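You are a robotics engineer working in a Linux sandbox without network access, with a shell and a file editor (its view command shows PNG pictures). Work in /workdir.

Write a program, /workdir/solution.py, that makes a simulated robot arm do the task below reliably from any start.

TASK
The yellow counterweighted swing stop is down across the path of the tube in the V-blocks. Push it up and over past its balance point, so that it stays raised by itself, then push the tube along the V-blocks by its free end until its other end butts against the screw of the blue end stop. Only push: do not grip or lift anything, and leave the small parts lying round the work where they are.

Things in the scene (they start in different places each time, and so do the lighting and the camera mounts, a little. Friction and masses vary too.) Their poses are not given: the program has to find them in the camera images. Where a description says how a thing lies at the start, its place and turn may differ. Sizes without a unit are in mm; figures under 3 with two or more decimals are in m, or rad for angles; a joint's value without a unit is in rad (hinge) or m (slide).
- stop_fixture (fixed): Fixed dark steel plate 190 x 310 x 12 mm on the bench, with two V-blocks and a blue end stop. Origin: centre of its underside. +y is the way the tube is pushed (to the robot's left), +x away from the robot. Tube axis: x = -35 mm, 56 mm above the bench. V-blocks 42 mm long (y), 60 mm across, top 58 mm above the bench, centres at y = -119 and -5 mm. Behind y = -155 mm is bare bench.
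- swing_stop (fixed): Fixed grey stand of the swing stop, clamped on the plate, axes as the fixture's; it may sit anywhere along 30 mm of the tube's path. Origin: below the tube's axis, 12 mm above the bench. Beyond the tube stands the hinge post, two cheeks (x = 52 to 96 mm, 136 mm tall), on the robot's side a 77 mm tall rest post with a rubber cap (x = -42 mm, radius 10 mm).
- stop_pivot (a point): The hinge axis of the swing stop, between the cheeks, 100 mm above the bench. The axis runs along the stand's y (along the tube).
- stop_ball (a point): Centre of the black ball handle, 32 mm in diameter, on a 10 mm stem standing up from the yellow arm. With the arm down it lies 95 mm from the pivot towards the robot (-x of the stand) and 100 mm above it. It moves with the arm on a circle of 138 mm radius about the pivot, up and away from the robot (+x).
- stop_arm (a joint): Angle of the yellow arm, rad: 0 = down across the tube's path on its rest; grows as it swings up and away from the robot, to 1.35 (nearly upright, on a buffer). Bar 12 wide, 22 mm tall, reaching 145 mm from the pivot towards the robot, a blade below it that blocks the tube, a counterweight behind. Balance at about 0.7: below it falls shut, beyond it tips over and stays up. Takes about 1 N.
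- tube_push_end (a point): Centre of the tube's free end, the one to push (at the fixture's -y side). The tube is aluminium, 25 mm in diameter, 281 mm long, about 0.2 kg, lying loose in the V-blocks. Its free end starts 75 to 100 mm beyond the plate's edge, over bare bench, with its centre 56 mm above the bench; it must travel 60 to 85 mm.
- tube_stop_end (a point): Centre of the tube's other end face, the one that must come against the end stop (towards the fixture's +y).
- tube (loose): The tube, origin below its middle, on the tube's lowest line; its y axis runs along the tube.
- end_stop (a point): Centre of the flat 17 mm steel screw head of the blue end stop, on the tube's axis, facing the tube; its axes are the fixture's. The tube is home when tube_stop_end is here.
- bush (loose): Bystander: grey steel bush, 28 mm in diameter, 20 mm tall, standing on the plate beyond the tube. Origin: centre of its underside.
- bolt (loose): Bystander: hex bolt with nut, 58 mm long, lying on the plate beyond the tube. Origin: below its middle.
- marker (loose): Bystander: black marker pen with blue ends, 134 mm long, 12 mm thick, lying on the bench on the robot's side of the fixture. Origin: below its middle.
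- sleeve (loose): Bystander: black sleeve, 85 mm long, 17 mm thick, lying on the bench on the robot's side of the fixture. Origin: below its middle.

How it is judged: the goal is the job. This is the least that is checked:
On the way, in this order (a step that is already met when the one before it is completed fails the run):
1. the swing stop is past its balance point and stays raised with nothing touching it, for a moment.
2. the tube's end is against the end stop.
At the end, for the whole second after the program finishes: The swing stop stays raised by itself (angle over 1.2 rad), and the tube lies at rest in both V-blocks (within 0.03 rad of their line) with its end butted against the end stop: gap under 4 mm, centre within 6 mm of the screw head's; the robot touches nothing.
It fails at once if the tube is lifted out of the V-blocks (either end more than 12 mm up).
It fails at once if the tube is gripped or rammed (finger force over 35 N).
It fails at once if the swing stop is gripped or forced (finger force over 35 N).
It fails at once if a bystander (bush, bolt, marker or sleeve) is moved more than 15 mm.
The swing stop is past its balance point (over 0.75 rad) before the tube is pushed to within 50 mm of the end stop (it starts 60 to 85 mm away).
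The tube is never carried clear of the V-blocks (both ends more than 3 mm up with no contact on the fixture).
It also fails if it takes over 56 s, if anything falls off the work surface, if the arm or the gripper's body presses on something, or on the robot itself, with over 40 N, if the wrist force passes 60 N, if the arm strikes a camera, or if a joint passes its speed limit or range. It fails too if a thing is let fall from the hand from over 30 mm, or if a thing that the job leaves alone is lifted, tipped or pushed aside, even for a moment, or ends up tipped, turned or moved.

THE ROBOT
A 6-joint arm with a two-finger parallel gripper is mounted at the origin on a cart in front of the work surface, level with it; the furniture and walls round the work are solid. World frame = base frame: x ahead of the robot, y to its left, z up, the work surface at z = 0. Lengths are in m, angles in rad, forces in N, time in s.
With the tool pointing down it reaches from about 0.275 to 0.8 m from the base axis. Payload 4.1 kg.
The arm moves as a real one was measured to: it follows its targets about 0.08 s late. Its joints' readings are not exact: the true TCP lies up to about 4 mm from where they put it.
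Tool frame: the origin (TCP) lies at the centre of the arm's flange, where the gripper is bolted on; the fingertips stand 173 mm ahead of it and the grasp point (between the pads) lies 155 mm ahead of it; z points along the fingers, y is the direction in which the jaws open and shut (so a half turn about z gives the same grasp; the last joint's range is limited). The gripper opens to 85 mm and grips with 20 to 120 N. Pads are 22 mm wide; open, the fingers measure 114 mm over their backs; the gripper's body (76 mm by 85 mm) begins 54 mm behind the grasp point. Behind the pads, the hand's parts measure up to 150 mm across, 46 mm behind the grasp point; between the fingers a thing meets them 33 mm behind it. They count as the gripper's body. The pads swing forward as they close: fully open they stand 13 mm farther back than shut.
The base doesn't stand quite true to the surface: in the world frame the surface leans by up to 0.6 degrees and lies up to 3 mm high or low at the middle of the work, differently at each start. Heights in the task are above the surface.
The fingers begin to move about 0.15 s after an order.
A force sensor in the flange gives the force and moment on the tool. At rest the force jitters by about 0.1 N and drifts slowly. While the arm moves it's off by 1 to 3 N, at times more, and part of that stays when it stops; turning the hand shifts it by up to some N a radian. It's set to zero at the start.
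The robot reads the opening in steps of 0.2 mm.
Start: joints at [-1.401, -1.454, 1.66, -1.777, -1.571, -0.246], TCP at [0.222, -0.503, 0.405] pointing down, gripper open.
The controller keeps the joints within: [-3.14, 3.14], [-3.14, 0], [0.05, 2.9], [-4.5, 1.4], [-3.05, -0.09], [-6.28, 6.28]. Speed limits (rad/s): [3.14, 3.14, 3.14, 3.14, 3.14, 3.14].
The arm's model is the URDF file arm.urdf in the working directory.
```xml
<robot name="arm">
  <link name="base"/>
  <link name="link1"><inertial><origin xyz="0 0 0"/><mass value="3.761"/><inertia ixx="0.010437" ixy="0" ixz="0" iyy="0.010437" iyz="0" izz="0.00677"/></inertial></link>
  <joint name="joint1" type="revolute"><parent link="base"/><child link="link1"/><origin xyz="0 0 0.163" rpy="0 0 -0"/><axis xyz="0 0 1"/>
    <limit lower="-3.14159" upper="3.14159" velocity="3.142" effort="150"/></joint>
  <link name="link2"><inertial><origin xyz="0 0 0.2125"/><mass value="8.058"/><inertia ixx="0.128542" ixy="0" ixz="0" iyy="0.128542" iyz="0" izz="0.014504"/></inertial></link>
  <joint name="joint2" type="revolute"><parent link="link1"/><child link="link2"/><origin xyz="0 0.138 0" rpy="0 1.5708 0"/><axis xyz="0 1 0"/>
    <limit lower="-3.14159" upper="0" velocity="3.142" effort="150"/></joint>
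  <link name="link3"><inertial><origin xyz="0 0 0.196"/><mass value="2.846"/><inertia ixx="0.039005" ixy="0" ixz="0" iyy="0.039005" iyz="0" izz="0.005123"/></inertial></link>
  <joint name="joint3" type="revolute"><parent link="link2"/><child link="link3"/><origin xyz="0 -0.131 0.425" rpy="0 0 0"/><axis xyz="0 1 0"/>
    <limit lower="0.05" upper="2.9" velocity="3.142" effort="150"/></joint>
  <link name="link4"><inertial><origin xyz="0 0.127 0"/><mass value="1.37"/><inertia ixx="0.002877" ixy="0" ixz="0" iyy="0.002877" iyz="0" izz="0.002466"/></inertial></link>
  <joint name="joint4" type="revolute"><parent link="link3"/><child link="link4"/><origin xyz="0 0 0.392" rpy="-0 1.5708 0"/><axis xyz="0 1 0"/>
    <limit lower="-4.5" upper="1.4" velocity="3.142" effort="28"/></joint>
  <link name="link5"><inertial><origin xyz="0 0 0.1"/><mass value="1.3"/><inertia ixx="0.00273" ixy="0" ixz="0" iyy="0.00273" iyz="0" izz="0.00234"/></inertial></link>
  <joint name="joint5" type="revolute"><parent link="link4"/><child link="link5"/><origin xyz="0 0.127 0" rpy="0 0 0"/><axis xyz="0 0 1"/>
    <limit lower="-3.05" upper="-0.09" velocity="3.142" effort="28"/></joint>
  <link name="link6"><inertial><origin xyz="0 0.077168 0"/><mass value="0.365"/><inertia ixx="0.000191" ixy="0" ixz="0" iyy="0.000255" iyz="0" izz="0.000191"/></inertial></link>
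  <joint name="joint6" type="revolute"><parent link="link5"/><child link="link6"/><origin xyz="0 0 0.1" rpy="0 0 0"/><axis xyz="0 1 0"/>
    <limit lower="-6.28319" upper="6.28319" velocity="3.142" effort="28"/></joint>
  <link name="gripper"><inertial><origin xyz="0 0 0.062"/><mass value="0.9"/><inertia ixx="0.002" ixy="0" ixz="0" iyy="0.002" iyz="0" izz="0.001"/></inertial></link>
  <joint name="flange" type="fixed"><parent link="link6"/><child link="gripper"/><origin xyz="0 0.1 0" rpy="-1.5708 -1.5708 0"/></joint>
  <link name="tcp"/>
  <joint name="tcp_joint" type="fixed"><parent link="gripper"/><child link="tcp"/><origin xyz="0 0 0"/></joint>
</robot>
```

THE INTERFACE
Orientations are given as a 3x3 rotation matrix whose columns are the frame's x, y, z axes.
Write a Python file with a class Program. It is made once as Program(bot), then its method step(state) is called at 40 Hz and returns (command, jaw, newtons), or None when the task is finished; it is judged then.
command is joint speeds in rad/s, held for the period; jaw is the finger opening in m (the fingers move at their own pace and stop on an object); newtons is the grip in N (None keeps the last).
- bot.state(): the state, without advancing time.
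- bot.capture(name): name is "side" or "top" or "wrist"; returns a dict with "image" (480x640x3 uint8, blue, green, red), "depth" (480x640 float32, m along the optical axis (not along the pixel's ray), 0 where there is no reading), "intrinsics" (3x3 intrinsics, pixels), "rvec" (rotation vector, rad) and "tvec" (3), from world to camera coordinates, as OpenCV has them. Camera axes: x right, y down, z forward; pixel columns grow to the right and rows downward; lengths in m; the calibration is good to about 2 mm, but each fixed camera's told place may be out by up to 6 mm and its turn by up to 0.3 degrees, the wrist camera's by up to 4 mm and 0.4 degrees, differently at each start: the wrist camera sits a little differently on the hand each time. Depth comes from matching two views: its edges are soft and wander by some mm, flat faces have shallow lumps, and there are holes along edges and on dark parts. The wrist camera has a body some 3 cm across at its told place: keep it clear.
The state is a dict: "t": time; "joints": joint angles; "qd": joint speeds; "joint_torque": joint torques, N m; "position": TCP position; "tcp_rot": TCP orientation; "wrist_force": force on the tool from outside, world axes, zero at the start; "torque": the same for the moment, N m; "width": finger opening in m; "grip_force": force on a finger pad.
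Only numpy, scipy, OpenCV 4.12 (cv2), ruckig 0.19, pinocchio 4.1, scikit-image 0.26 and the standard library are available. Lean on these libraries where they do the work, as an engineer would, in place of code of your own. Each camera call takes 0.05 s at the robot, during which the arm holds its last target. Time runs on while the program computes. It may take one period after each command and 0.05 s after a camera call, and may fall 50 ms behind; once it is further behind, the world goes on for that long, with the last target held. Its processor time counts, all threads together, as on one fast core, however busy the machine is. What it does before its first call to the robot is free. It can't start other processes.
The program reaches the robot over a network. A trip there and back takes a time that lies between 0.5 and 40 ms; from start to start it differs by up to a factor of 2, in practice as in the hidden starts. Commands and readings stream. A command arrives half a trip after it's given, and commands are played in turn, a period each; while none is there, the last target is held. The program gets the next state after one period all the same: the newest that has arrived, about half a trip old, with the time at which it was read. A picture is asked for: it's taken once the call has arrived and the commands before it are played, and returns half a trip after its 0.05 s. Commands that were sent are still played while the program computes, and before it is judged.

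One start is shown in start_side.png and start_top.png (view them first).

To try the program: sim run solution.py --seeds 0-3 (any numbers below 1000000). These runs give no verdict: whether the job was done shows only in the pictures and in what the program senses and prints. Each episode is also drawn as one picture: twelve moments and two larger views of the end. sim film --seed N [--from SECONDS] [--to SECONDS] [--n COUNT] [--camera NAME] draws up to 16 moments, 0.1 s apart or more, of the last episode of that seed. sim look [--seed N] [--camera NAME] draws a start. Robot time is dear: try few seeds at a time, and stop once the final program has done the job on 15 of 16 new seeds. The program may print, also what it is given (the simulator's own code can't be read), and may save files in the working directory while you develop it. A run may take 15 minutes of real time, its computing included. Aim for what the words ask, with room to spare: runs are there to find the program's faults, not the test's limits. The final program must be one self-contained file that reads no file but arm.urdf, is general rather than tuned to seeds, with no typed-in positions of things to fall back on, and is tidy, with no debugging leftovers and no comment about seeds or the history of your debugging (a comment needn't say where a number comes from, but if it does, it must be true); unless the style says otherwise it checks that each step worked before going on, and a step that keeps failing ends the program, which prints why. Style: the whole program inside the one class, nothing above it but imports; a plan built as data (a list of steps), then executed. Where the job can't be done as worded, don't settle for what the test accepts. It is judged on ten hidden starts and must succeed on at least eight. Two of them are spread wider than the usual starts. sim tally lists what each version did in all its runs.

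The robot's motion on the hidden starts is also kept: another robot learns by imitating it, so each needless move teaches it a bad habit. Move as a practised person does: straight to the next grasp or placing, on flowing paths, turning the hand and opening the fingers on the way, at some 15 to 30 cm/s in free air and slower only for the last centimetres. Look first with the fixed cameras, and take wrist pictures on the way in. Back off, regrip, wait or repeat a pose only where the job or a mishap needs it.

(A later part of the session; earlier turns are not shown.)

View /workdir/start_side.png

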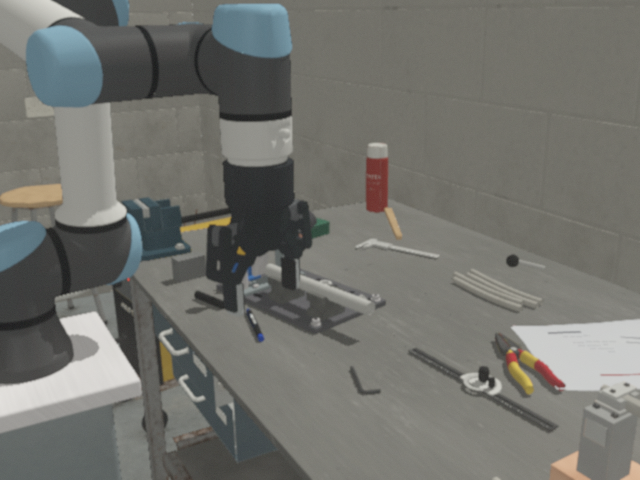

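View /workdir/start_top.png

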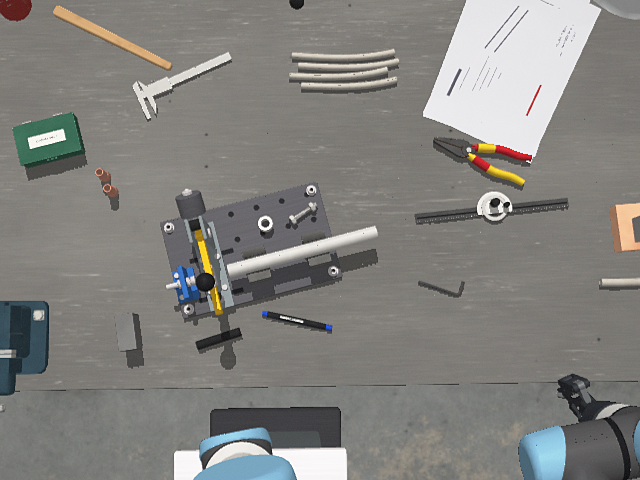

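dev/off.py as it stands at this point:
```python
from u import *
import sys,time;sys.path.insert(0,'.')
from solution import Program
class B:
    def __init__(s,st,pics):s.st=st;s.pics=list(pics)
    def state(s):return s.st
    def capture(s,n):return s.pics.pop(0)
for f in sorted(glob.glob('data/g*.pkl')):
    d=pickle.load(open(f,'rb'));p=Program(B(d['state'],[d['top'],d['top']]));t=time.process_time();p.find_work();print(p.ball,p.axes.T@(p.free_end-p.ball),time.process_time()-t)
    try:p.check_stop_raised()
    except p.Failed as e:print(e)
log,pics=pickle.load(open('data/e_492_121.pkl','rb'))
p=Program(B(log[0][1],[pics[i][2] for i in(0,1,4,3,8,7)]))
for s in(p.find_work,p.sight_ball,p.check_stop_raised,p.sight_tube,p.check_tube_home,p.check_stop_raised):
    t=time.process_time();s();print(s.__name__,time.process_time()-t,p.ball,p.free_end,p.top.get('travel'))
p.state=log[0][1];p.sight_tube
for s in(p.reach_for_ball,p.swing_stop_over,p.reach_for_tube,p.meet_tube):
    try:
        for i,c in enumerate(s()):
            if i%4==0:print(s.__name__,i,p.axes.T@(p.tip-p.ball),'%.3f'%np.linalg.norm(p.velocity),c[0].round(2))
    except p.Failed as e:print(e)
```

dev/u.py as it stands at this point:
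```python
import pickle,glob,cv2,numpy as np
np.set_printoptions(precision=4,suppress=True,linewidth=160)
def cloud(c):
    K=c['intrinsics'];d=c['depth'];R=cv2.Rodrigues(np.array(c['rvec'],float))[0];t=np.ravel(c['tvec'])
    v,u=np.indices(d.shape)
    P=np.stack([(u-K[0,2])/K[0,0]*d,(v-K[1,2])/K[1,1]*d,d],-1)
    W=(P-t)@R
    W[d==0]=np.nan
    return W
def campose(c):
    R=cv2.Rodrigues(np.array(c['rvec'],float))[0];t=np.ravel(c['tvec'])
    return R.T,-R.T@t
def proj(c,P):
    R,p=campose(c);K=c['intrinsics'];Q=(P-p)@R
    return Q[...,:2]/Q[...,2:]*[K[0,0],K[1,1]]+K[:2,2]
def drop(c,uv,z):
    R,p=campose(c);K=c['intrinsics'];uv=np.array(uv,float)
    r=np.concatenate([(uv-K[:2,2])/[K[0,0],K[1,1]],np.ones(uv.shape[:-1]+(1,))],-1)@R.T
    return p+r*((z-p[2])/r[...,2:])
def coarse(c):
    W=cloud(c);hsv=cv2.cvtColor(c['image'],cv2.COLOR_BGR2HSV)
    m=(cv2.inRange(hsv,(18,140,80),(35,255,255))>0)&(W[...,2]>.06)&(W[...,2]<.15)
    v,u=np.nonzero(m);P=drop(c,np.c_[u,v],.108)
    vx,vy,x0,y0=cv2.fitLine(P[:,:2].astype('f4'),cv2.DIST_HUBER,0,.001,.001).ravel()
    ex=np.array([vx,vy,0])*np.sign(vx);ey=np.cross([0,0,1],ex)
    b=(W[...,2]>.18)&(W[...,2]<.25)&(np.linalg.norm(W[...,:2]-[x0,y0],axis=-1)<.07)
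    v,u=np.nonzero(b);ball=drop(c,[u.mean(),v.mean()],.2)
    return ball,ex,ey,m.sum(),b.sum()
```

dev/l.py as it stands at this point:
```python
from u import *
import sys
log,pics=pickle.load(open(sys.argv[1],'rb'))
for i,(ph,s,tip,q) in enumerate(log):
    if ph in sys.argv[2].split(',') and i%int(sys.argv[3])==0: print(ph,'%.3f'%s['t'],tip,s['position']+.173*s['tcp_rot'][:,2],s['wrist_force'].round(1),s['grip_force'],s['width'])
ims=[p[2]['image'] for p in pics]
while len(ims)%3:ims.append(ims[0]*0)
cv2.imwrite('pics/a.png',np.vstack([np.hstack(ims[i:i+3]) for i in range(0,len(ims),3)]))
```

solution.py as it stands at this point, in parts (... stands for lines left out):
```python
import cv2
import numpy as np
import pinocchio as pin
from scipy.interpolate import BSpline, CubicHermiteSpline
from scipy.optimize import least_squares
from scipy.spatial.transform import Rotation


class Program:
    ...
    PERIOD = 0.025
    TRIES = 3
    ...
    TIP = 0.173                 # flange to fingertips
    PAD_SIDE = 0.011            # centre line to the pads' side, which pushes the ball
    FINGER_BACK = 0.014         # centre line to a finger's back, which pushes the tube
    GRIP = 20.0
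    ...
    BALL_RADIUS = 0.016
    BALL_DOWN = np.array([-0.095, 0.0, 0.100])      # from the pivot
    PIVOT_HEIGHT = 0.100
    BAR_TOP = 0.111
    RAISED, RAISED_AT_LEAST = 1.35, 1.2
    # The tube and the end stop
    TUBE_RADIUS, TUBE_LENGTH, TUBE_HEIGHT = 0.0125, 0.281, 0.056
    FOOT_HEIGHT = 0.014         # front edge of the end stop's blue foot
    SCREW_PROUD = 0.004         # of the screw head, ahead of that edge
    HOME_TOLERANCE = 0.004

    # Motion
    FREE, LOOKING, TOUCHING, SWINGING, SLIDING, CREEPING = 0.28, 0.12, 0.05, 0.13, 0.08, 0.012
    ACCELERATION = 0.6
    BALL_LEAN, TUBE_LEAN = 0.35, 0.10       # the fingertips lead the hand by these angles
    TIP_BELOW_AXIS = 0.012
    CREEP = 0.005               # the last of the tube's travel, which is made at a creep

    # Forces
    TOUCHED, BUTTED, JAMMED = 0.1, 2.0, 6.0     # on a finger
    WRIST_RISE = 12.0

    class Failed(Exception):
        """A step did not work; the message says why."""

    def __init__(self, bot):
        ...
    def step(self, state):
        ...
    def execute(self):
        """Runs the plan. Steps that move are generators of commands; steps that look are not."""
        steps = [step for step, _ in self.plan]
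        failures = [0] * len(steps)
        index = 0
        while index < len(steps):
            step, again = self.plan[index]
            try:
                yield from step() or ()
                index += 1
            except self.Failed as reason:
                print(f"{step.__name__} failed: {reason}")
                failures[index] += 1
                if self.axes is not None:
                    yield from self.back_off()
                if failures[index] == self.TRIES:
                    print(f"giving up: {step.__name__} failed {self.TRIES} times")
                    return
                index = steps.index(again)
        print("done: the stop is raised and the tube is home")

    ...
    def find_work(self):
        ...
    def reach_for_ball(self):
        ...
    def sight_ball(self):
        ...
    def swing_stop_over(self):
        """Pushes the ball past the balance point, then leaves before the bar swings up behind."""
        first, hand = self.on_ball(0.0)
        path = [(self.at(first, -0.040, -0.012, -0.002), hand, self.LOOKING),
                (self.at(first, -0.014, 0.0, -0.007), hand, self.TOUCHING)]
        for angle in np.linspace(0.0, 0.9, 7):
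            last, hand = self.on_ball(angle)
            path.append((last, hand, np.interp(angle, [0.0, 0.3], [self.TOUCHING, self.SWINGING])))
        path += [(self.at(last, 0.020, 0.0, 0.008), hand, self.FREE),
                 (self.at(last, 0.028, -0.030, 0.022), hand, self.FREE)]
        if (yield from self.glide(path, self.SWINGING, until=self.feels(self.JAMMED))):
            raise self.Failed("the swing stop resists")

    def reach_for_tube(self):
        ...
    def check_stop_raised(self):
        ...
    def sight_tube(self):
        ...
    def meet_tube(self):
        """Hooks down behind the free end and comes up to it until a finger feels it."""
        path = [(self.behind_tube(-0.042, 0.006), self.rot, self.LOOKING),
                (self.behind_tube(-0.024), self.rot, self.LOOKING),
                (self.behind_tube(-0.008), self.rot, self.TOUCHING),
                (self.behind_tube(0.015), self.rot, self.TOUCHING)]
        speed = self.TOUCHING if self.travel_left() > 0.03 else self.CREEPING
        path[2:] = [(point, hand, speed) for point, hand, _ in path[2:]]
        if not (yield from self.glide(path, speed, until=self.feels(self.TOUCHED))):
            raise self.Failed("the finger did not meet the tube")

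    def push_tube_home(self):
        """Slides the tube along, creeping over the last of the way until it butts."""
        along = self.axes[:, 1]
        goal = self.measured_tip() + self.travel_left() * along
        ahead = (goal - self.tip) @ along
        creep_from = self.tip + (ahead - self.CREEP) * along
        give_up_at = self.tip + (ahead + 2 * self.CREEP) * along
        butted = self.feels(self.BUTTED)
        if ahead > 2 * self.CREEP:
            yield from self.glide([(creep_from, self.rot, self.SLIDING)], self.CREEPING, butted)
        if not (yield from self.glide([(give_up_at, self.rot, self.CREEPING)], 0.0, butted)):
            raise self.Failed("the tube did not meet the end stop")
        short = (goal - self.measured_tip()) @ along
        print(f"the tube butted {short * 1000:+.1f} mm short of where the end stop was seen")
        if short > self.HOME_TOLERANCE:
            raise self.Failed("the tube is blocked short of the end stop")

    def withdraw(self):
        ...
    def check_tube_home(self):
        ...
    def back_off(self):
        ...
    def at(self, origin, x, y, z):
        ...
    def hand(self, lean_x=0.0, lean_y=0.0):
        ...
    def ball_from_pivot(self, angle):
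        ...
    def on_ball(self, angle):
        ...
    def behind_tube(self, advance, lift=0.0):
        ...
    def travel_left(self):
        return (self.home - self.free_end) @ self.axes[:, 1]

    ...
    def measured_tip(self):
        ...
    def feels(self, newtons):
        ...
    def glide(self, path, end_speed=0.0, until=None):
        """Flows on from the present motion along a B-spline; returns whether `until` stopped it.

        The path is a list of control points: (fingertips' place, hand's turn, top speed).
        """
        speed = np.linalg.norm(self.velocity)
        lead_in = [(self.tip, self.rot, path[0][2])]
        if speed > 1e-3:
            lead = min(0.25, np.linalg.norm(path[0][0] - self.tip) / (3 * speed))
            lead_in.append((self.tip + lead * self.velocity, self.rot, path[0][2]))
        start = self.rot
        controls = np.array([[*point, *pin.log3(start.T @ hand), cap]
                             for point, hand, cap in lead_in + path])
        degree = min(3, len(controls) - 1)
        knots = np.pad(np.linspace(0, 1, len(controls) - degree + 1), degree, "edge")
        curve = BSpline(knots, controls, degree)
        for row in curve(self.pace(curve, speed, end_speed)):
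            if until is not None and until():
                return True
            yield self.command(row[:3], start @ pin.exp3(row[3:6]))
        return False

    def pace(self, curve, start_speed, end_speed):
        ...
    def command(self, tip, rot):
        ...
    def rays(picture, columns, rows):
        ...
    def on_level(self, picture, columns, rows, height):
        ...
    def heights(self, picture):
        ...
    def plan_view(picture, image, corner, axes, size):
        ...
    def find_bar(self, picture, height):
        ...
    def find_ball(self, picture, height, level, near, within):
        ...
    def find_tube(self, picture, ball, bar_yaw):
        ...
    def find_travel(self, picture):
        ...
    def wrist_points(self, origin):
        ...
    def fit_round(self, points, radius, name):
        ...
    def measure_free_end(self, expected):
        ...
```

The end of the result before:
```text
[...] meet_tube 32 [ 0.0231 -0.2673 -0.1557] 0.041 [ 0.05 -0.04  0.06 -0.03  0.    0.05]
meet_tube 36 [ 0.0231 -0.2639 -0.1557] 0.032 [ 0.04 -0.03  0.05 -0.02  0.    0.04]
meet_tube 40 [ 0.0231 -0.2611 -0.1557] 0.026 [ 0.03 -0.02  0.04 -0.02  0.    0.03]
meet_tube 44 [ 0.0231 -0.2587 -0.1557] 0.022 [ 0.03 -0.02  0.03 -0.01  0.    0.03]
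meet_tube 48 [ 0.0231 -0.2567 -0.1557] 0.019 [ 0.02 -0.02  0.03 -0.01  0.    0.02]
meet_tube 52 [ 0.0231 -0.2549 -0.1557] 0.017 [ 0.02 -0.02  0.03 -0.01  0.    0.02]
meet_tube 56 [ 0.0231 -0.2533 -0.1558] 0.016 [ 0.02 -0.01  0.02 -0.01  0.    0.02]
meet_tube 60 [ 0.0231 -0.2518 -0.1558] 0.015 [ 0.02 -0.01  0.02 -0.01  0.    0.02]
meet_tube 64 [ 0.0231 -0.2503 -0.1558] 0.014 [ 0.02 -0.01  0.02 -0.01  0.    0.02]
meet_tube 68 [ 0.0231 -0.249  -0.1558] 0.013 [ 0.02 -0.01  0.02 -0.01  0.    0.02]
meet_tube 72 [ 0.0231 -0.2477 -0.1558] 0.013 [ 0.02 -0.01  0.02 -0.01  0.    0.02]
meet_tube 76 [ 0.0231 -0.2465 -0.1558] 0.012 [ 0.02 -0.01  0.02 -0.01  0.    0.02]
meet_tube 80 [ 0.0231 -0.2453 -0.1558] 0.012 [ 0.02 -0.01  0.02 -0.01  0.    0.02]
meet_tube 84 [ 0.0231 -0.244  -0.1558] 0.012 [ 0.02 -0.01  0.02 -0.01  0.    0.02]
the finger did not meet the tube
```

```bash
cd /workdir; python3 - <<'E'
s=open('solution.py').read()
def rep(a,b):
    global s
    assert s.count(a)==1,a
    s=s.replace(a,b)
rep("import cv2\n","from contextlib import suppress\n\nimport cv2\n")
rep("""                if self.axes is not None:
                    yield from self.back_off()
""","""                if self.axes is not None:
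                    with suppress(self.Failed):
                        yield from self.back_off()
""")
rep("""(self.at(last, 0.020, 0.0, 0.008), hand, self.FREE),
                 (self.at(last, 0.028, -0.030, 0.022), hand, self.FREE)]
        if (yield from self.glide(path, self.SWINGING, until""","""(self.at(last, 0.028, -0.004, 0.009), hand, self.FREE),
                 (self.at(last, 0.040, -0.045, 0.018), hand, self.FREE)]
        if (yield from self.glide(path, self.LEAVING, until""")
rep("""    FREE, LOOKING, TOUCHING, SWINGING, SLIDING, CREEPING = 0.28, 0.12, 0.05, 0.13, 0.08, 0.012
    ACCELERATION = 0.6
""","""    FREE, LEAVING, LOOKING = 0.28, 0.17, 0.12                           # speeds in the air
    TOUCHING, SWINGING, SLIDING, CREEPING = 0.05, 0.13, 0.08, 0.012     # speeds in contact
    ACCELERATION = 0.7
""")
rep("lead = min(0.25,","lead = min(0.5,")
rep("""        path = [(self.behind_tube(-0.042, 0.006), self.rot, self.LOOKING),
                (self.behind_tube(-0.024), self.rot, self.LOOKING),
                (self.behind_tube(-0.008), self.rot, self.TOUCHING),
                (self.behind_tube(0.015), self.rot, self.TOUCHING)]
        speed = self.TOUCHING if self.travel_left() > 0.03 else self.CREEPING
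        path[2:] = [(point, hand, speed) for point, hand, _ in path[2:]]
""","""        speed = self.TOUCHING if self.travel_left() > 0.03 else self.CREEPING
        path = [(self.behind_tube(-0.040, lift=0.008), self.rot, self.LOOKING),
                (self.behind_tube(-0.022), self.rot, self.LOOKING)]
        path += [(self.behind_tube(advance), self.rot, speed) for advance in (-0.009, 0.0, 0.015)]
""")
rep("""        if not (yield from self.glide([(give_up_at, self.rot, self.CREEPING)], 0.0, butted)):
            raise self.Failed("the tube did not meet the end stop")
        short = (goal - self.measured_tip()) @ along
""","""        stopped = yield from self.glide([(give_up_at, self.rot, self.CREEPING)], 0.0, butted)
        short = (goal - self.measured_tip()) @ along
        self.free_end = self.home - short * along
        if not stopped:
            raise self.Failed("the tube did not meet the end stop")
""")
rep("return (self.home - self.free_end) @ self.axes[:, 1]","return max((self.home - self.free_end) @ self.axes[:, 1], 0.0)")
open('solution.py','w').write(s)
E
OMP_NUM_THREADS=1 python3 dev/off.py | grep -E "swing_stop_over (8|9|1..)|reach_for_tube"; cat solution.py dev/logtail.py > dev/logged.py; sim run dev/logged.py --seeds 2-3
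```

```text
swing_stop_over 8 [-0.0678 -0.0493 -0.0026] 0.119 [ 0.32  0.06  0.1  -0.21 -0.09  0.31]
swing_stop_over 12 [-0.0656 -0.0388 -0.0075] 0.118 [ 0.32  0.11  0.09 -0.25 -0.1   0.3 ]
swing_stop_over 16 [-0.0627 -0.029  -0.0129] 0.115 [ 0.31  0.15  0.07 -0.26 -0.1   0.3 ]
swing_stop_over 80 [ 0.0459 -0.      0.0287] 0.130 [ 0.11  0.49 -0.78  0.68 -0.11  0.11]
swing_stop_over 84 [0.0582 0.     0.0326] 0.130 [ 0.1   0.5  -0.76  0.62 -0.1   0.1 ]
swing_stop_over 88 [ 0.0709 -0.      0.0351] 0.130 [ 0.08  0.44 -0.63  0.43 -0.06  0.08]
swing_stop_over 92 [ 0.0843 -0.0005  0.0372] 0.143 [ 0.05  0.38 -0.56  0.27 -0.02  0.05]
swing_stop_over 96 [ 0.0992 -0.0025  0.0409] 0.144 [-0.    0.32 -0.52  0.22 -0.01 -0.  ]
swing_stop_over 100 [ 0.1105 -0.01    0.045 ] 0.156 [-0.13  0.25 -0.44  0.2  -0.   -0.13]
swing_stop_over 104 [ 0.1206 -0.0263  0.0501] 0.225 [-0.27  0.23 -0.45  0.21 -0.   -0.27]
swing_stop_over 108 [ 0.1273 -0.045   0.0546] 0.178 [-0.24  0.14 -0.28  0.14 -0.   -0.24]
reach_for_tube 0 [ 0.1285 -0.0494  0.0554] 0.186 [-0.25  0.14 -0.27  0.13  0.   -0.25]
reach_for_tube 4 [ 0.1306 -0.07    0.056 ] 0.221 [-0.35  0.07 -0.07  0.01  0.03 -0.35]
reach_for_tube 8 [ 0.1276 -0.095   0.0514] 0.278 [-0.45 -0.01  0.17 -0.14  0.07 -0.45]
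reach_for_tube 12 [ 0.1203 -0.1203  0.0424] 0.279 [-0.45 -0.05  0.31 -0.22  0.08 -0.45]
reach_for_tube 16 [ 0.1108 -0.1439  0.031 ] 0.279 [-0.44 -0.05  0.37 -0.27  0.08 -0.44]
reach_for_tube 20 [ 0.1    -0.1661  0.018 ] 0.279 [-0.44 -0.04  0.39 -0.29  0.08 -0.44]
reach_for_tube 24 [ 0.0883 -0.1872  0.0039] 0.279 [-0.43 -0.02  0.39 -0.3   0.08 -0.43]
reach_for_tube 28 [ 0.0762 -0.2073 -0.0111] 0.279 [-0.42  0.01  0.38 -0.31  0.07 -0.42]
reach_for_tube 32 [ 0.0639 -0.2266 -0.0271] 0.279 [-0.41  0.04  0.36 -0.32  0.07 -0.41]
reach_for_tube 36 [ 0.0516 -0.2451 -0.0439] 0.279 [-0.4   0.08  0.34 -0.33  0.06 -0.4 ]
reach_for_tube 40 [ 0.0397 -0.2629 -0.0618] 0.279 [-0.38  0.13  0.31 -0.35  0.05 -0.38]
reach_for_tube 44 [ 0.0303 -0.2774 -0.0785] 0.215 [-0.27  0.15  0.21 -0.3   0.03 -0.27]
reach_for_tube 48 [ 0.0249 -0.287  -0.0917] 0.145 [-0.15  0.14  0.12 -0.23  0.01 -0.15]
reach_for_tube 52 [ 0.0232 -0.2919 -0.1004] 0.076 [-0.05  0.1   0.05 -0.14  0.   -0.05]
seed 2: ran (11.27 s)
  peaks (forces smoothed over 0.04 s; joint_speed as a share of its limit): {'wrist_N': 6.39, 'joint_speed': 0.27}
  printed:
    cpu reach_for_ball 0.078
    the swing stop stands at 1.35 rad
    cpu meet_tube 0.035
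    the tube butted +1.7 mm short of where the end stop was seen
    the free end lies -0.3 mm short of home, 0.7 mm off its line
    the swing stop stands at 1.35 rad
    done: the stop is raised and the tube is home
    cpu withdraw 0.029
    688_111 travel 0.06860975249743008 top err [-0.00714044 -0.00254025  0.00014731]
    reach_for_ball 0.00-2.60 grip 0.00
    swing_stop_over 2.62-5.36 grip 0.80
    reach_for_tube 5.38-6.91 grip 0.00
    meet_tube 6.93-8.04 grip 0.00
    push_tube_home 8.07-9.24 grip 1.82
    withdraw 9.27-9.87 grip 3.87
seed 3: ran (11.39 s, 0.05 s of it while the program computed)
  peaks (forces smoothed over 0.04 s; joint_speed as a share of its limit): {'wrist_N': 5.0, 'joint_speed': 0.25}
  printed:
    cpu reach_for_ball 0.089
    cpu swing_stop_over 0.022
    the swing stop stands at 1.35 rad
    cpu meet_tube 0.05
    the tube butted +1.0 mm short of where the end stop was seen
    the free end lies -1.1 mm short of home, 0.1 mm off its line
    the swing stop stands at 1.35 rad
    done: the stop is raised and the tube is home
    cpu withdraw 0.035
    613_109 travel 0.08131947966410463 top err [0.00140734 0.00485243 0.00123132]
    reach_for_ball 0.00-2.42 grip 0.00
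    swing_stop_over 2.45-5.26 grip 0.92
    reach_for_tube 5.28-6.86 grip 0.00
    meet_tube 6.88-7.96 grip 0.00
    push_tube_home 7.98-9.36 grip 0.42
    withdraw 9.38-9.98 grip 3.16
seed 2 drawn, picture: /workdir/pics/film_8_2.png
seed 3 drawn, picture: /workdir/pics/film_8_3.png
2 run
```

View /workdir/pics/film_8_2.png

```bash
cd /workdir; sim film --seed 2 --from 3.6 --to 5.6 --n 16 --camera wrist; cat > dev/g.py <<'E'
from u import *
import sys
for f in sys.argv[1:]:
    log,pics=pickle.load(open(f,'rb'));print(f)
    P=np.array([s['position']+.173*s['tcp_rot'][:,2] for _,s,_,_ in log]);T=np.array([l[1]['t'] for l in log])
    print('swing',' '.join('%.2f'%l[1]['grip_force'] for l in log if l[0] in('swing_stop_over','reach_for_tube'))[170:650])
    print('push',' '.join('%.2f'%l[1]['grip_force'] for l in log if l[0] in('push_tube_home','withdraw')))
    print('speed',' '.join('%d'%v for v in (100*np.linalg.norm(np.diff(P,axis=0),axis=1)/np.maximum(np.diff(T),1e-3))[::2]))
    print('drift',log[-1][1]['joints']-log[-1][3])
E
python3 dev/g.py data/r_*.pkl
```

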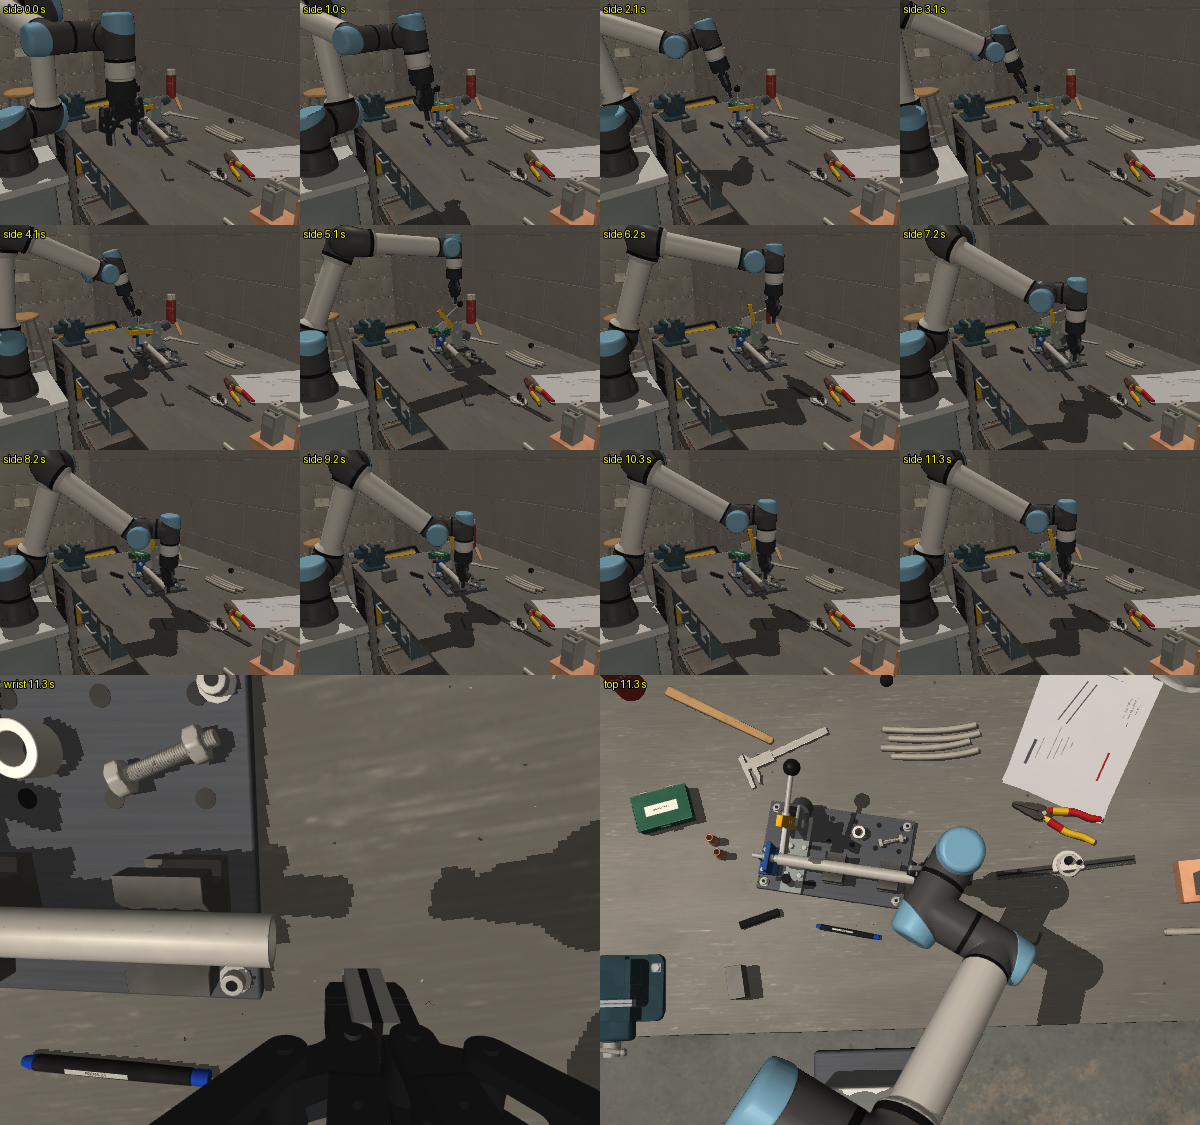

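```text
picture: /workdir/pics/part_0_2.png
data/r_613_109.pkl
swing 0.00 0.00 0.00 0.00 0.00 0.00 0.00 0.00 0.00 0.00 0.00 0.00 0.00 0.00 0.00 0.00 0.00 0.00 0.00 0.16 0.31 0.74 0.92 0.75 0.67 0.71 0.70 0.65 0.62 0.52 0.39 0.28 0.21 0.20 0.20 0.20 0.19 0.19 0.18 0.17 0.17 0.16 0.15 0.14 0.13 0.13 0.12 0.11 0.10 0.10 0.09 0.08 0.07 0.07 0.06 0.05 0.04 0.03 0.02 0.01 0.00 0.00 0.00 0.00 0.00 0.00 0.00 0.00 0.00 0.00 0.00 0.00 0.00 0.00 0.00 0.00 0.00 0.00 0.00 0.00 0.00 0.00 0.00 0.00 0.00 0.00 0.00 0.00 0.00 0.00 0.00 0.00 0.00 0.00 0.00 0.00 
push 0.28 0.41 0.42 0.42 0.41 0.39 0.37 0.37 0.37 0.37 0.37 0.37 0.38 0.38 0.38 0.38 0.39 0.39 0.39 0.40 0.39 0.40 0.39 0.39 0.39 0.40 0.39 0.39 0.39 0.39 0.39 0.39 0.39 0.39 0.38 0.39 0.38 0.36 0.33 0.31 0.30 0.30 0.33 0.36 0.37 0.38 0.37 0.38 0.37 0.38 0.38 0.38 0.38 0.38 0.38 0.37 2.03 2.92 3.16 2.22 0.44 0.00 0.00 0.00 0.00 0.00 0.00 0.00 0.00 0.00 0.00 0.00 0.00 0.00 0.00 0.00 0.00 0.00 0.00 0.00 0.00
speed 0 0 3 6 10 13 16 20 24 26 27 28 27 28 27 27 27 27 28 28 28 27 28 27 27 27 27 28 28 28 27 27 27 27 27 27 27 27 27 27 27 28 28 27 25 22 19 10 7 10 11 11 11 11 11 11 11 11 11 10 10 9 9 8 7 7 6 5 5 5 5 5 5 5 5 6 6 7 8 8 9 10 11 12 12 12 12 12 12 12 12 13 13 13 13 14 15 14 13 14 17 20 21 19 19 21 24 27 27 27 27 27 27 27 27 27 27 27 27 27 27 27 27 27 27 27 27 27 27 26 23 20 17 13 10 1 5 10 11 12 11 11 11 11 11 11 10 9 8 7 5 5 5 5 5 5 6 7 7 7 7 7 7 7 7 8 7 7 7 7 7 7 7 7 4 2 1 1 1 1 1 1 0 0 0 4 7 11 14 17 18 16 12 9 5
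drift [ 0.0004  0.0017  0.0028 -0.0056 -0.      0.0005]
data/r_688_111.pkl
swing 0.00 0.00 0.00 0.00 0.00 0.00 0.00 0.00 0.00 0.00 0.00 0.00 0.00 0.00 0.00 0.00 0.00 0.00 0.07 0.08 0.65 0.69 0.80 0.73 0.66 0.65 0.65 0.59 0.53 0.46 0.39 0.33 0.28 0.23 0.21 0.20 0.19 0.18 0.17 0.16 0.15 0.14 0.14 0.13 0.12 0.11 0.10 0.10 0.09 0.08 0.07 0.06 0.05 0.04 0.03 0.02 0.01 0.01 0.00 0.00 0.00 0.00 0.00 0.00 0.00 0.00 0.00 0.00 0.00 0.00 0.00 0.00 0.00 0.00 0.00 0.00 0.00 0.00 0.00 0.00 0.00 0.00 0.00 0.00 0.00 0.00 0.00 0.00 0.00 0.00 0.00 0.00 0.00 0.00 0.00 0.00 
push 0.16 0.25 0.26 0.26 0.25 0.24 0.23 0.23 0.23 0.23 0.23 0.23 0.23 0.23 0.23 0.23 0.23 0.23 0.23 0.23 0.23 0.23 0.23 0.23 0.24 0.24 0.23 0.23 0.23 0.23 0.23 0.22 0.20 0.19 0.18 0.19 0.21 0.22 0.23 0.23 0.24 0.24 0.24 0.24 0.24 0.24 0.24 1.82 2.75 3.66 3.87 2.86 0.91 0.00 0.00 0.00 0.00 0.00 0.00 0.00 0.00 0.00 0.00 0.00 0.00 0.00 0.00 0.00 0.00 0.00 0.00 0.00 0.00
speed 0 0 3 6 10 13 16 20 23 26 27 27 27 27 27 28 27 27 27 27 27 27 27 27 27 27 27 27 27 27 27 28 27 27 27 27 27 27 27 27 27 27 27 27 27 27 27 27 26 24 20 17 5 9 11 11 11 12 11 11 11 11 11 10 9 9 8 7 6 6 5 5 5 5 5 5 5 6 6 6 7 8 9 9 10 11 12 12 12 12 12 12 12 12 12 13 12 13 13 15 14 13 14 17 20 21 19 19 21 24 26 27 27 27 27 27 27 27 27 27 27 27 27 27 27 27 27 27 27 27 27 26 24 20 17 13 10 1 5 9 11 11 11 11 11 11 11 10 10 10 9 7 6 5 5 5 4 5 5 7 7 7 7 7 7 7 7 7 7 7 7 7 7 5 3 1 1 1 1 1 0 0 0 2 6 9 12 15 18 17 14 10 7
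drift [ 0.0005  0.002   0.0025 -0.0055  0.      0.0006]
```

View /workdir/pics/part_0_2.png

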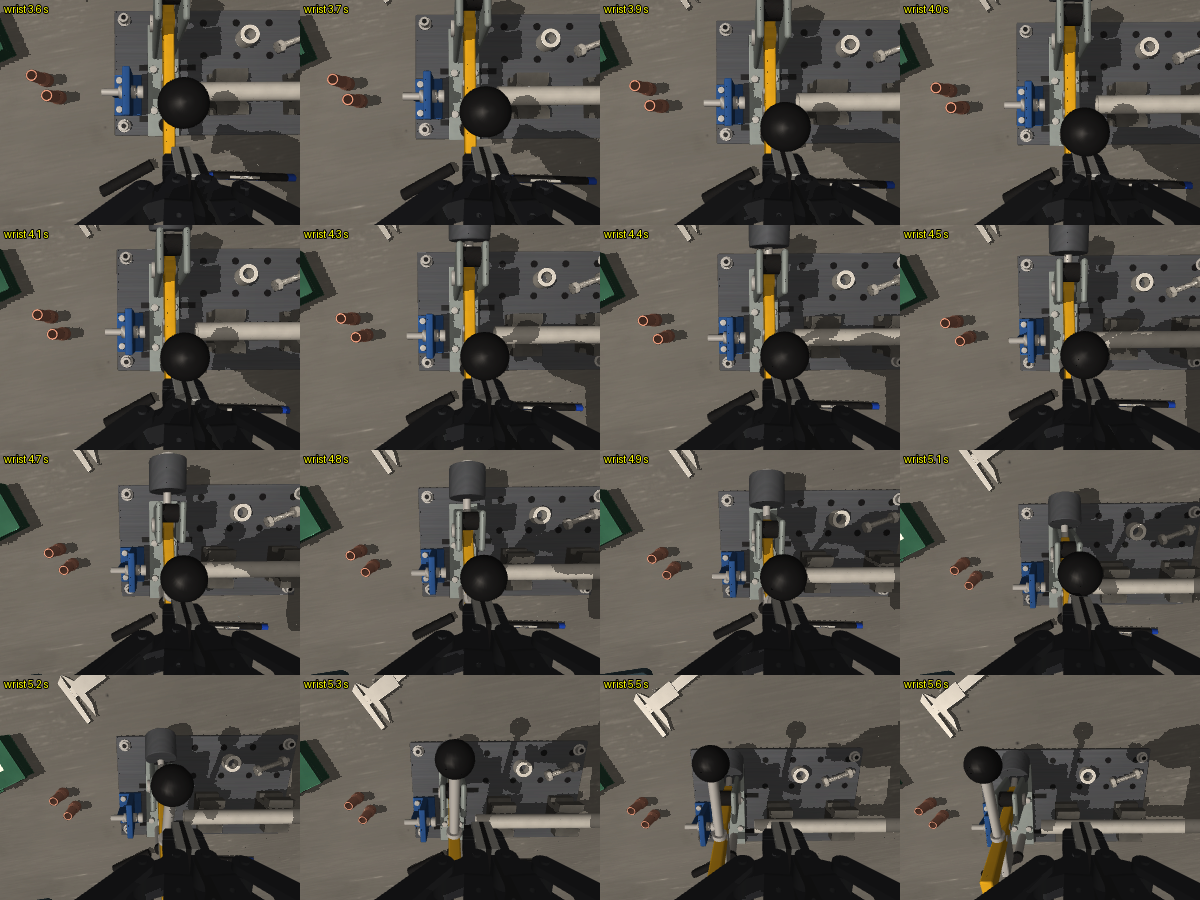

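```bash
cd /workdir; sed -i 's/FREE, LEAVING, LOOKING = 0.28, 0.17, 0.12 /FREE, LEAVING, LOOKING = 0.28, 0.20, 0.16 /; s/TOUCHED, BUTTED, JAMMED = 0.1, 2.0, 6.0     #/TOUCHED, BUTTED, JAMMED = 0.05, 2.0, 6.0    #/' solution.py
cat > dev/reach.py <<'E'
from u import *
import sys;sys.path.insert(0,'.')
from solution import Program
from scipy.spatial.transform import Rotation
st=pickle.load(open(glob.glob('data/g0*')[0],'rb'))['state']
class B:
    def state(s):return st
for x in(.38,.42,.5,.6,.64,.67,.70):
  out=[]
  for y in(-.12,.1,.28):
    for yaw in(-30,0,30):
        p=Program(B());p.axes=Rotation.from_euler('z',yaw,degrees=True).as_matrix();p.ball=np.array([x,y,.2]);p.free_end=p.at(p.ball,.025,-.33,-.144);p.home=p.at(p.free_end,0,.08,0)
        m=0;e=[]
        try:
            for s in(p.reach_for_ball,p.swing_stop_over,p.reach_for_tube,p.meet_tube):
                for c in s():m=max(m,abs(c[0]).max());e.append(p.joints[2])
        except p.Failed as r: out.append('%.1f/%.1f-%.1f'%(m,min(e),max(e)) if 'meet' in str(r) else '   FAIL    ')
  print(x,*out)
E
OMP_NUM_THREADS=1 python3 dev/reach.py; for s in 20 21 22 23 24 25 26 27 28 29 30 31; do sim look --seed $s --camera top; done | awk '{print $2}' > /tmp/l; python3 -c "
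import cv2,numpy as np
I=[cv2.imread(f.strip())[60:400,60:500] for f in open('/tmp/l')]
cv2.imwrite('pics/a.png',np.vstack([np.hstack(I[i:i+4]) for i in (0,4,8)]))"
```

View /workdir/pics/a.png

```text
0.38 0.9/1.7-2.5 1.3/1.5-2.4 1.5/1.2-2.3 2.0/1.7-2.5 1.2/1.7-2.5 0.8/1.6-2.4 1.9/1.7-2.7 1.4/1.6-2.4 0.9/1.5-2.4
0.42 0.9/1.6-2.4 1.1/1.4-2.4 1.2/1.0-2.3 1.5/1.7-2.5 1.0/1.6-2.4 0.7/1.4-2.4 1.6/1.6-2.7 1.1/1.5-2.4 0.8/1.3-2.3
0.5 0.8/1.4-2.3 0.8/1.2-2.2 0.9/0.6-2.1 1.1/1.5-2.3 0.8/1.4-2.3 0.7/1.2-2.2 1.2/1.4-2.5 0.9/1.2-2.3 0.9/1.1-2.1
0.6 0.9/1.0-2.1 0.9/0.8-2.0    FAIL     0.8/1.2-2.2 0.9/1.0-2.1 0.9/0.6-2.0 0.9/1.1-2.3 1.0/0.8-2.1 1.0/0.6-2.0
0.64 1.0/0.8-2.0 1.0/0.6-1.9    FAIL     0.8/1.0-2.1 1.0/0.8-2.0 1.1/0.1-1.9 1.0/0.9-2.2 1.1/0.6-2.1    FAIL    
0.67 1.0/0.7-2.0 1.2/0.3-1.9    FAIL     0.9/0.9-2.1 1.1/0.6-2.0    FAIL     1.1/0.7-2.1 1.4/0.3-2.1    FAIL    
0.7 1.2/0.4-1.9    FAIL        FAIL     1.0/0.7-2.1 1.3/0.3-1.9    FAIL     1.3/0.5-2.1    FAIL        FAIL
```

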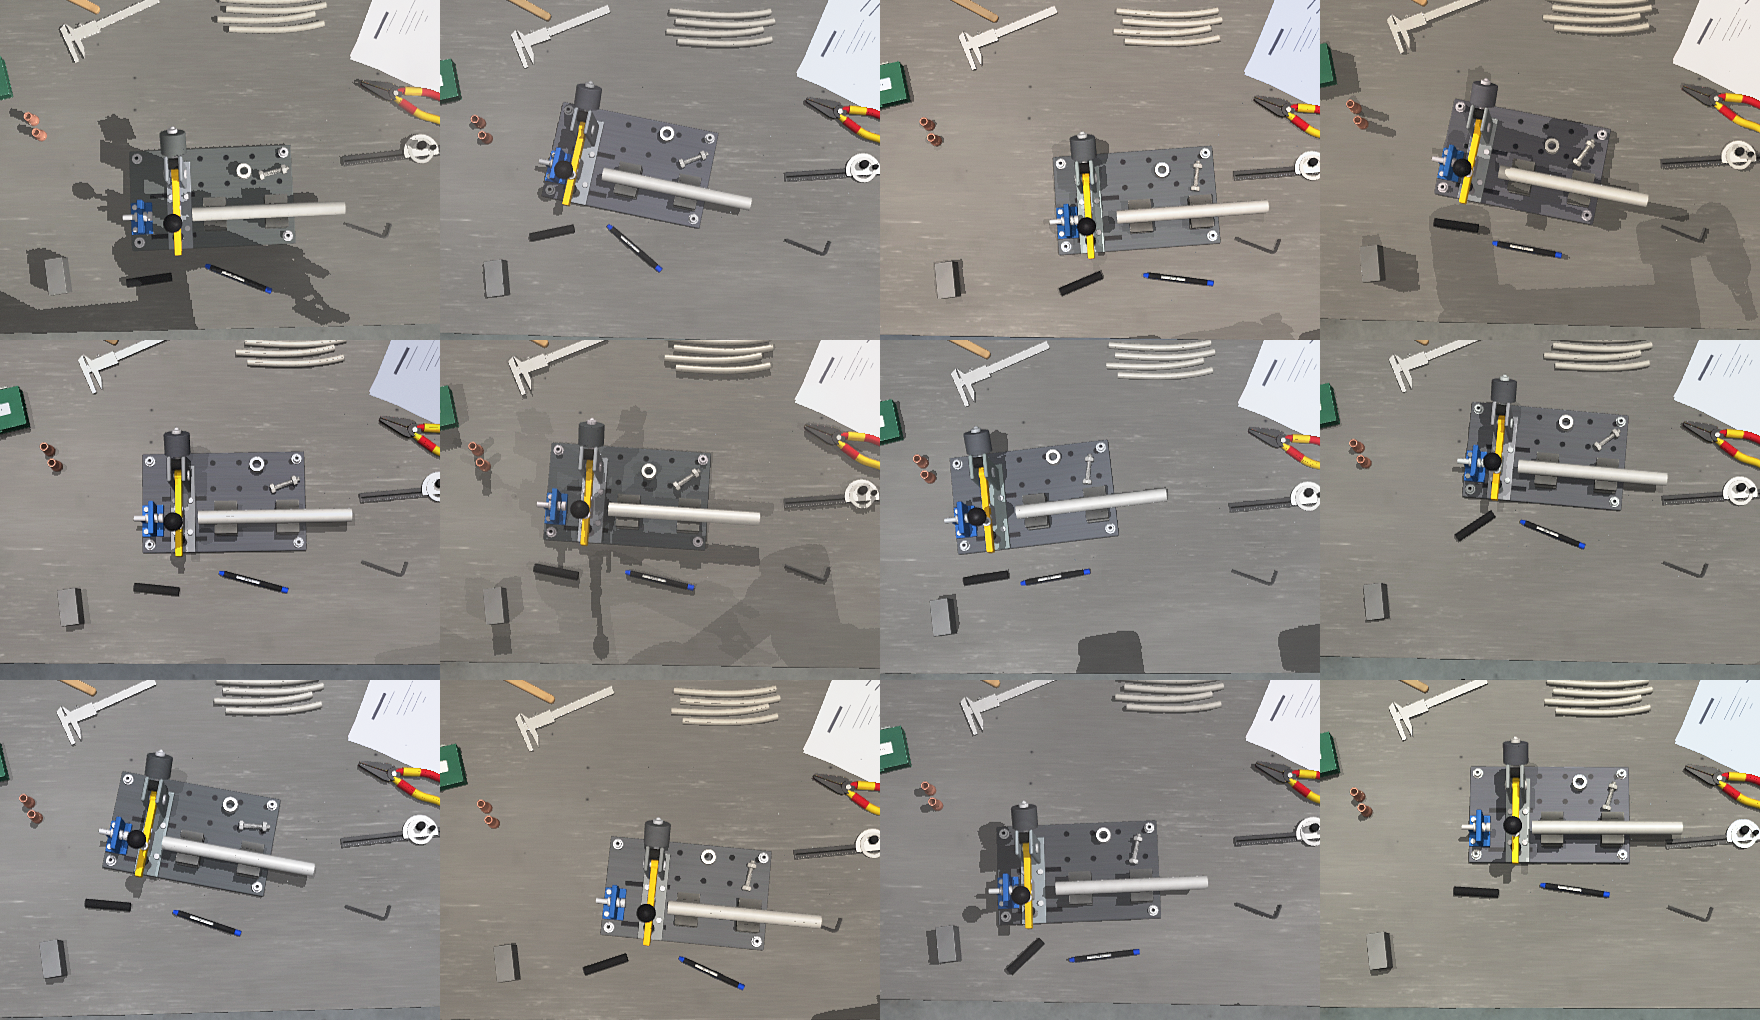

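```bash
cd /workdir; cat solution.py dev/logtail.py > dev/logged.py; sim run dev/logged.py --seeds 20,23,25,26 | grep -v -E "reach_for|cpu"
```

```text
seed 20: ran (10.47 s, 0.05 s of it while the program computed)
  peaks (forces smoothed over 0.04 s; joint_speed as a share of its limit): {'wrist_N': 5.74, 'joint_speed': 0.23}
  printed:
    the swing stop stands at 1.35 rad
    the tube butted +0.4 mm short of where the end stop was seen
    the free end lies +0.1 mm short of home, 0.7 mm off its line
    the swing stop stands at 1.35 rad
    done: the stop is raised and the tube is home
    543_13 travel 0.07436703138878994 top err [0.00298503 0.00521453 0.0002789 ]
    swing_stop_over 2.02-4.61 grip 1.42
    meet_tube 6.18-7.08 grip 0.00
    push_tube_home 7.11-8.43 grip 1.36
    withdraw 8.46-9.06 grip 3.53
seed 23: ran (10.69 s, 0.05 s of it while the program computed)
  peaks (forces smoothed over 0.04 s; joint_speed as a share of its limit): {'wrist_N': 6.23, 'joint_speed': 0.25}
  printed:
    the swing stop stands at 1.36 rad
    the tube butted +1.3 mm short of where the end stop was seen
    the free end lies +0.6 mm short of home, 0.6 mm off its line
    the swing stop stands at 1.37 rad
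    done: the stop is raised and the tube is home
    623_45 travel 0.07428997500916928 top err [-0.00119972  0.00106318  0.00447196]
    swing_stop_over 2.33-4.86 grip 1.32
    meet_tube 6.48-7.38 grip 0.00
    push_tube_home 7.41-8.66 grip 1.47
    withdraw 8.68-9.28 grip 3.72
seed 25: ran (10.89 s)
  peaks (forces smoothed over 0.04 s; joint_speed as a share of its limit): {'wrist_N': 5.05, 'joint_speed': 0.26}
  printed:
    the swing stop stands at 1.33 rad
    the tube butted -1.1 mm short of where the end stop was seen
    the free end lies -1.0 mm short of home, 0.7 mm off its line
    the swing stop stands at 1.34 rad
    done: the stop is raised and the tube is home
    620_66 travel 0.07863024867938842 top err [0.00450351 0.00479668 0.00097785]
    swing_stop_over 2.27-4.86 grip 0.88
    meet_tube 6.46-7.31 grip 0.00
    push_tube_home 7.33-8.86 grip 0.40
    withdraw 8.88-9.48 grip 3.17
seed 26: ran (11.07 s)
  peaks (forces smoothed over 0.04 s; joint_speed as a share of its limit): {'wrist_N': 5.06, 'joint_speed': 0.26}
  printed:
    the swing stop stands at 1.34 rad
    the tube butted +0.6 mm short of where the end stop was seen
    the free end lies -0.9 mm short of home, 0.8 mm off its line
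    the swing stop stands at 1.35 rad
    done: the stop is raised and the tube is home
    623_162 travel 0.0795069823964662 top err [ 0.00213813 -0.00437061 -0.00123117]
    swing_stop_over 2.55-5.08 grip 1.98
    meet_tube 6.68-7.63 grip 0.01
    push_tube_home 7.66-9.03 grip 0.72
    withdraw 9.06-9.66 grip 3.15
seed 20 drawn, picture: /workdir/pics/film_12_20.png
seed 23 drawn, picture: /workdir/pics/film_12_23.png
seed 25 drawn, picture: /workdir/pics/film_12_25.png
seed 26 drawn, picture: /workdir/pics/film_12_26.png
4 run
```

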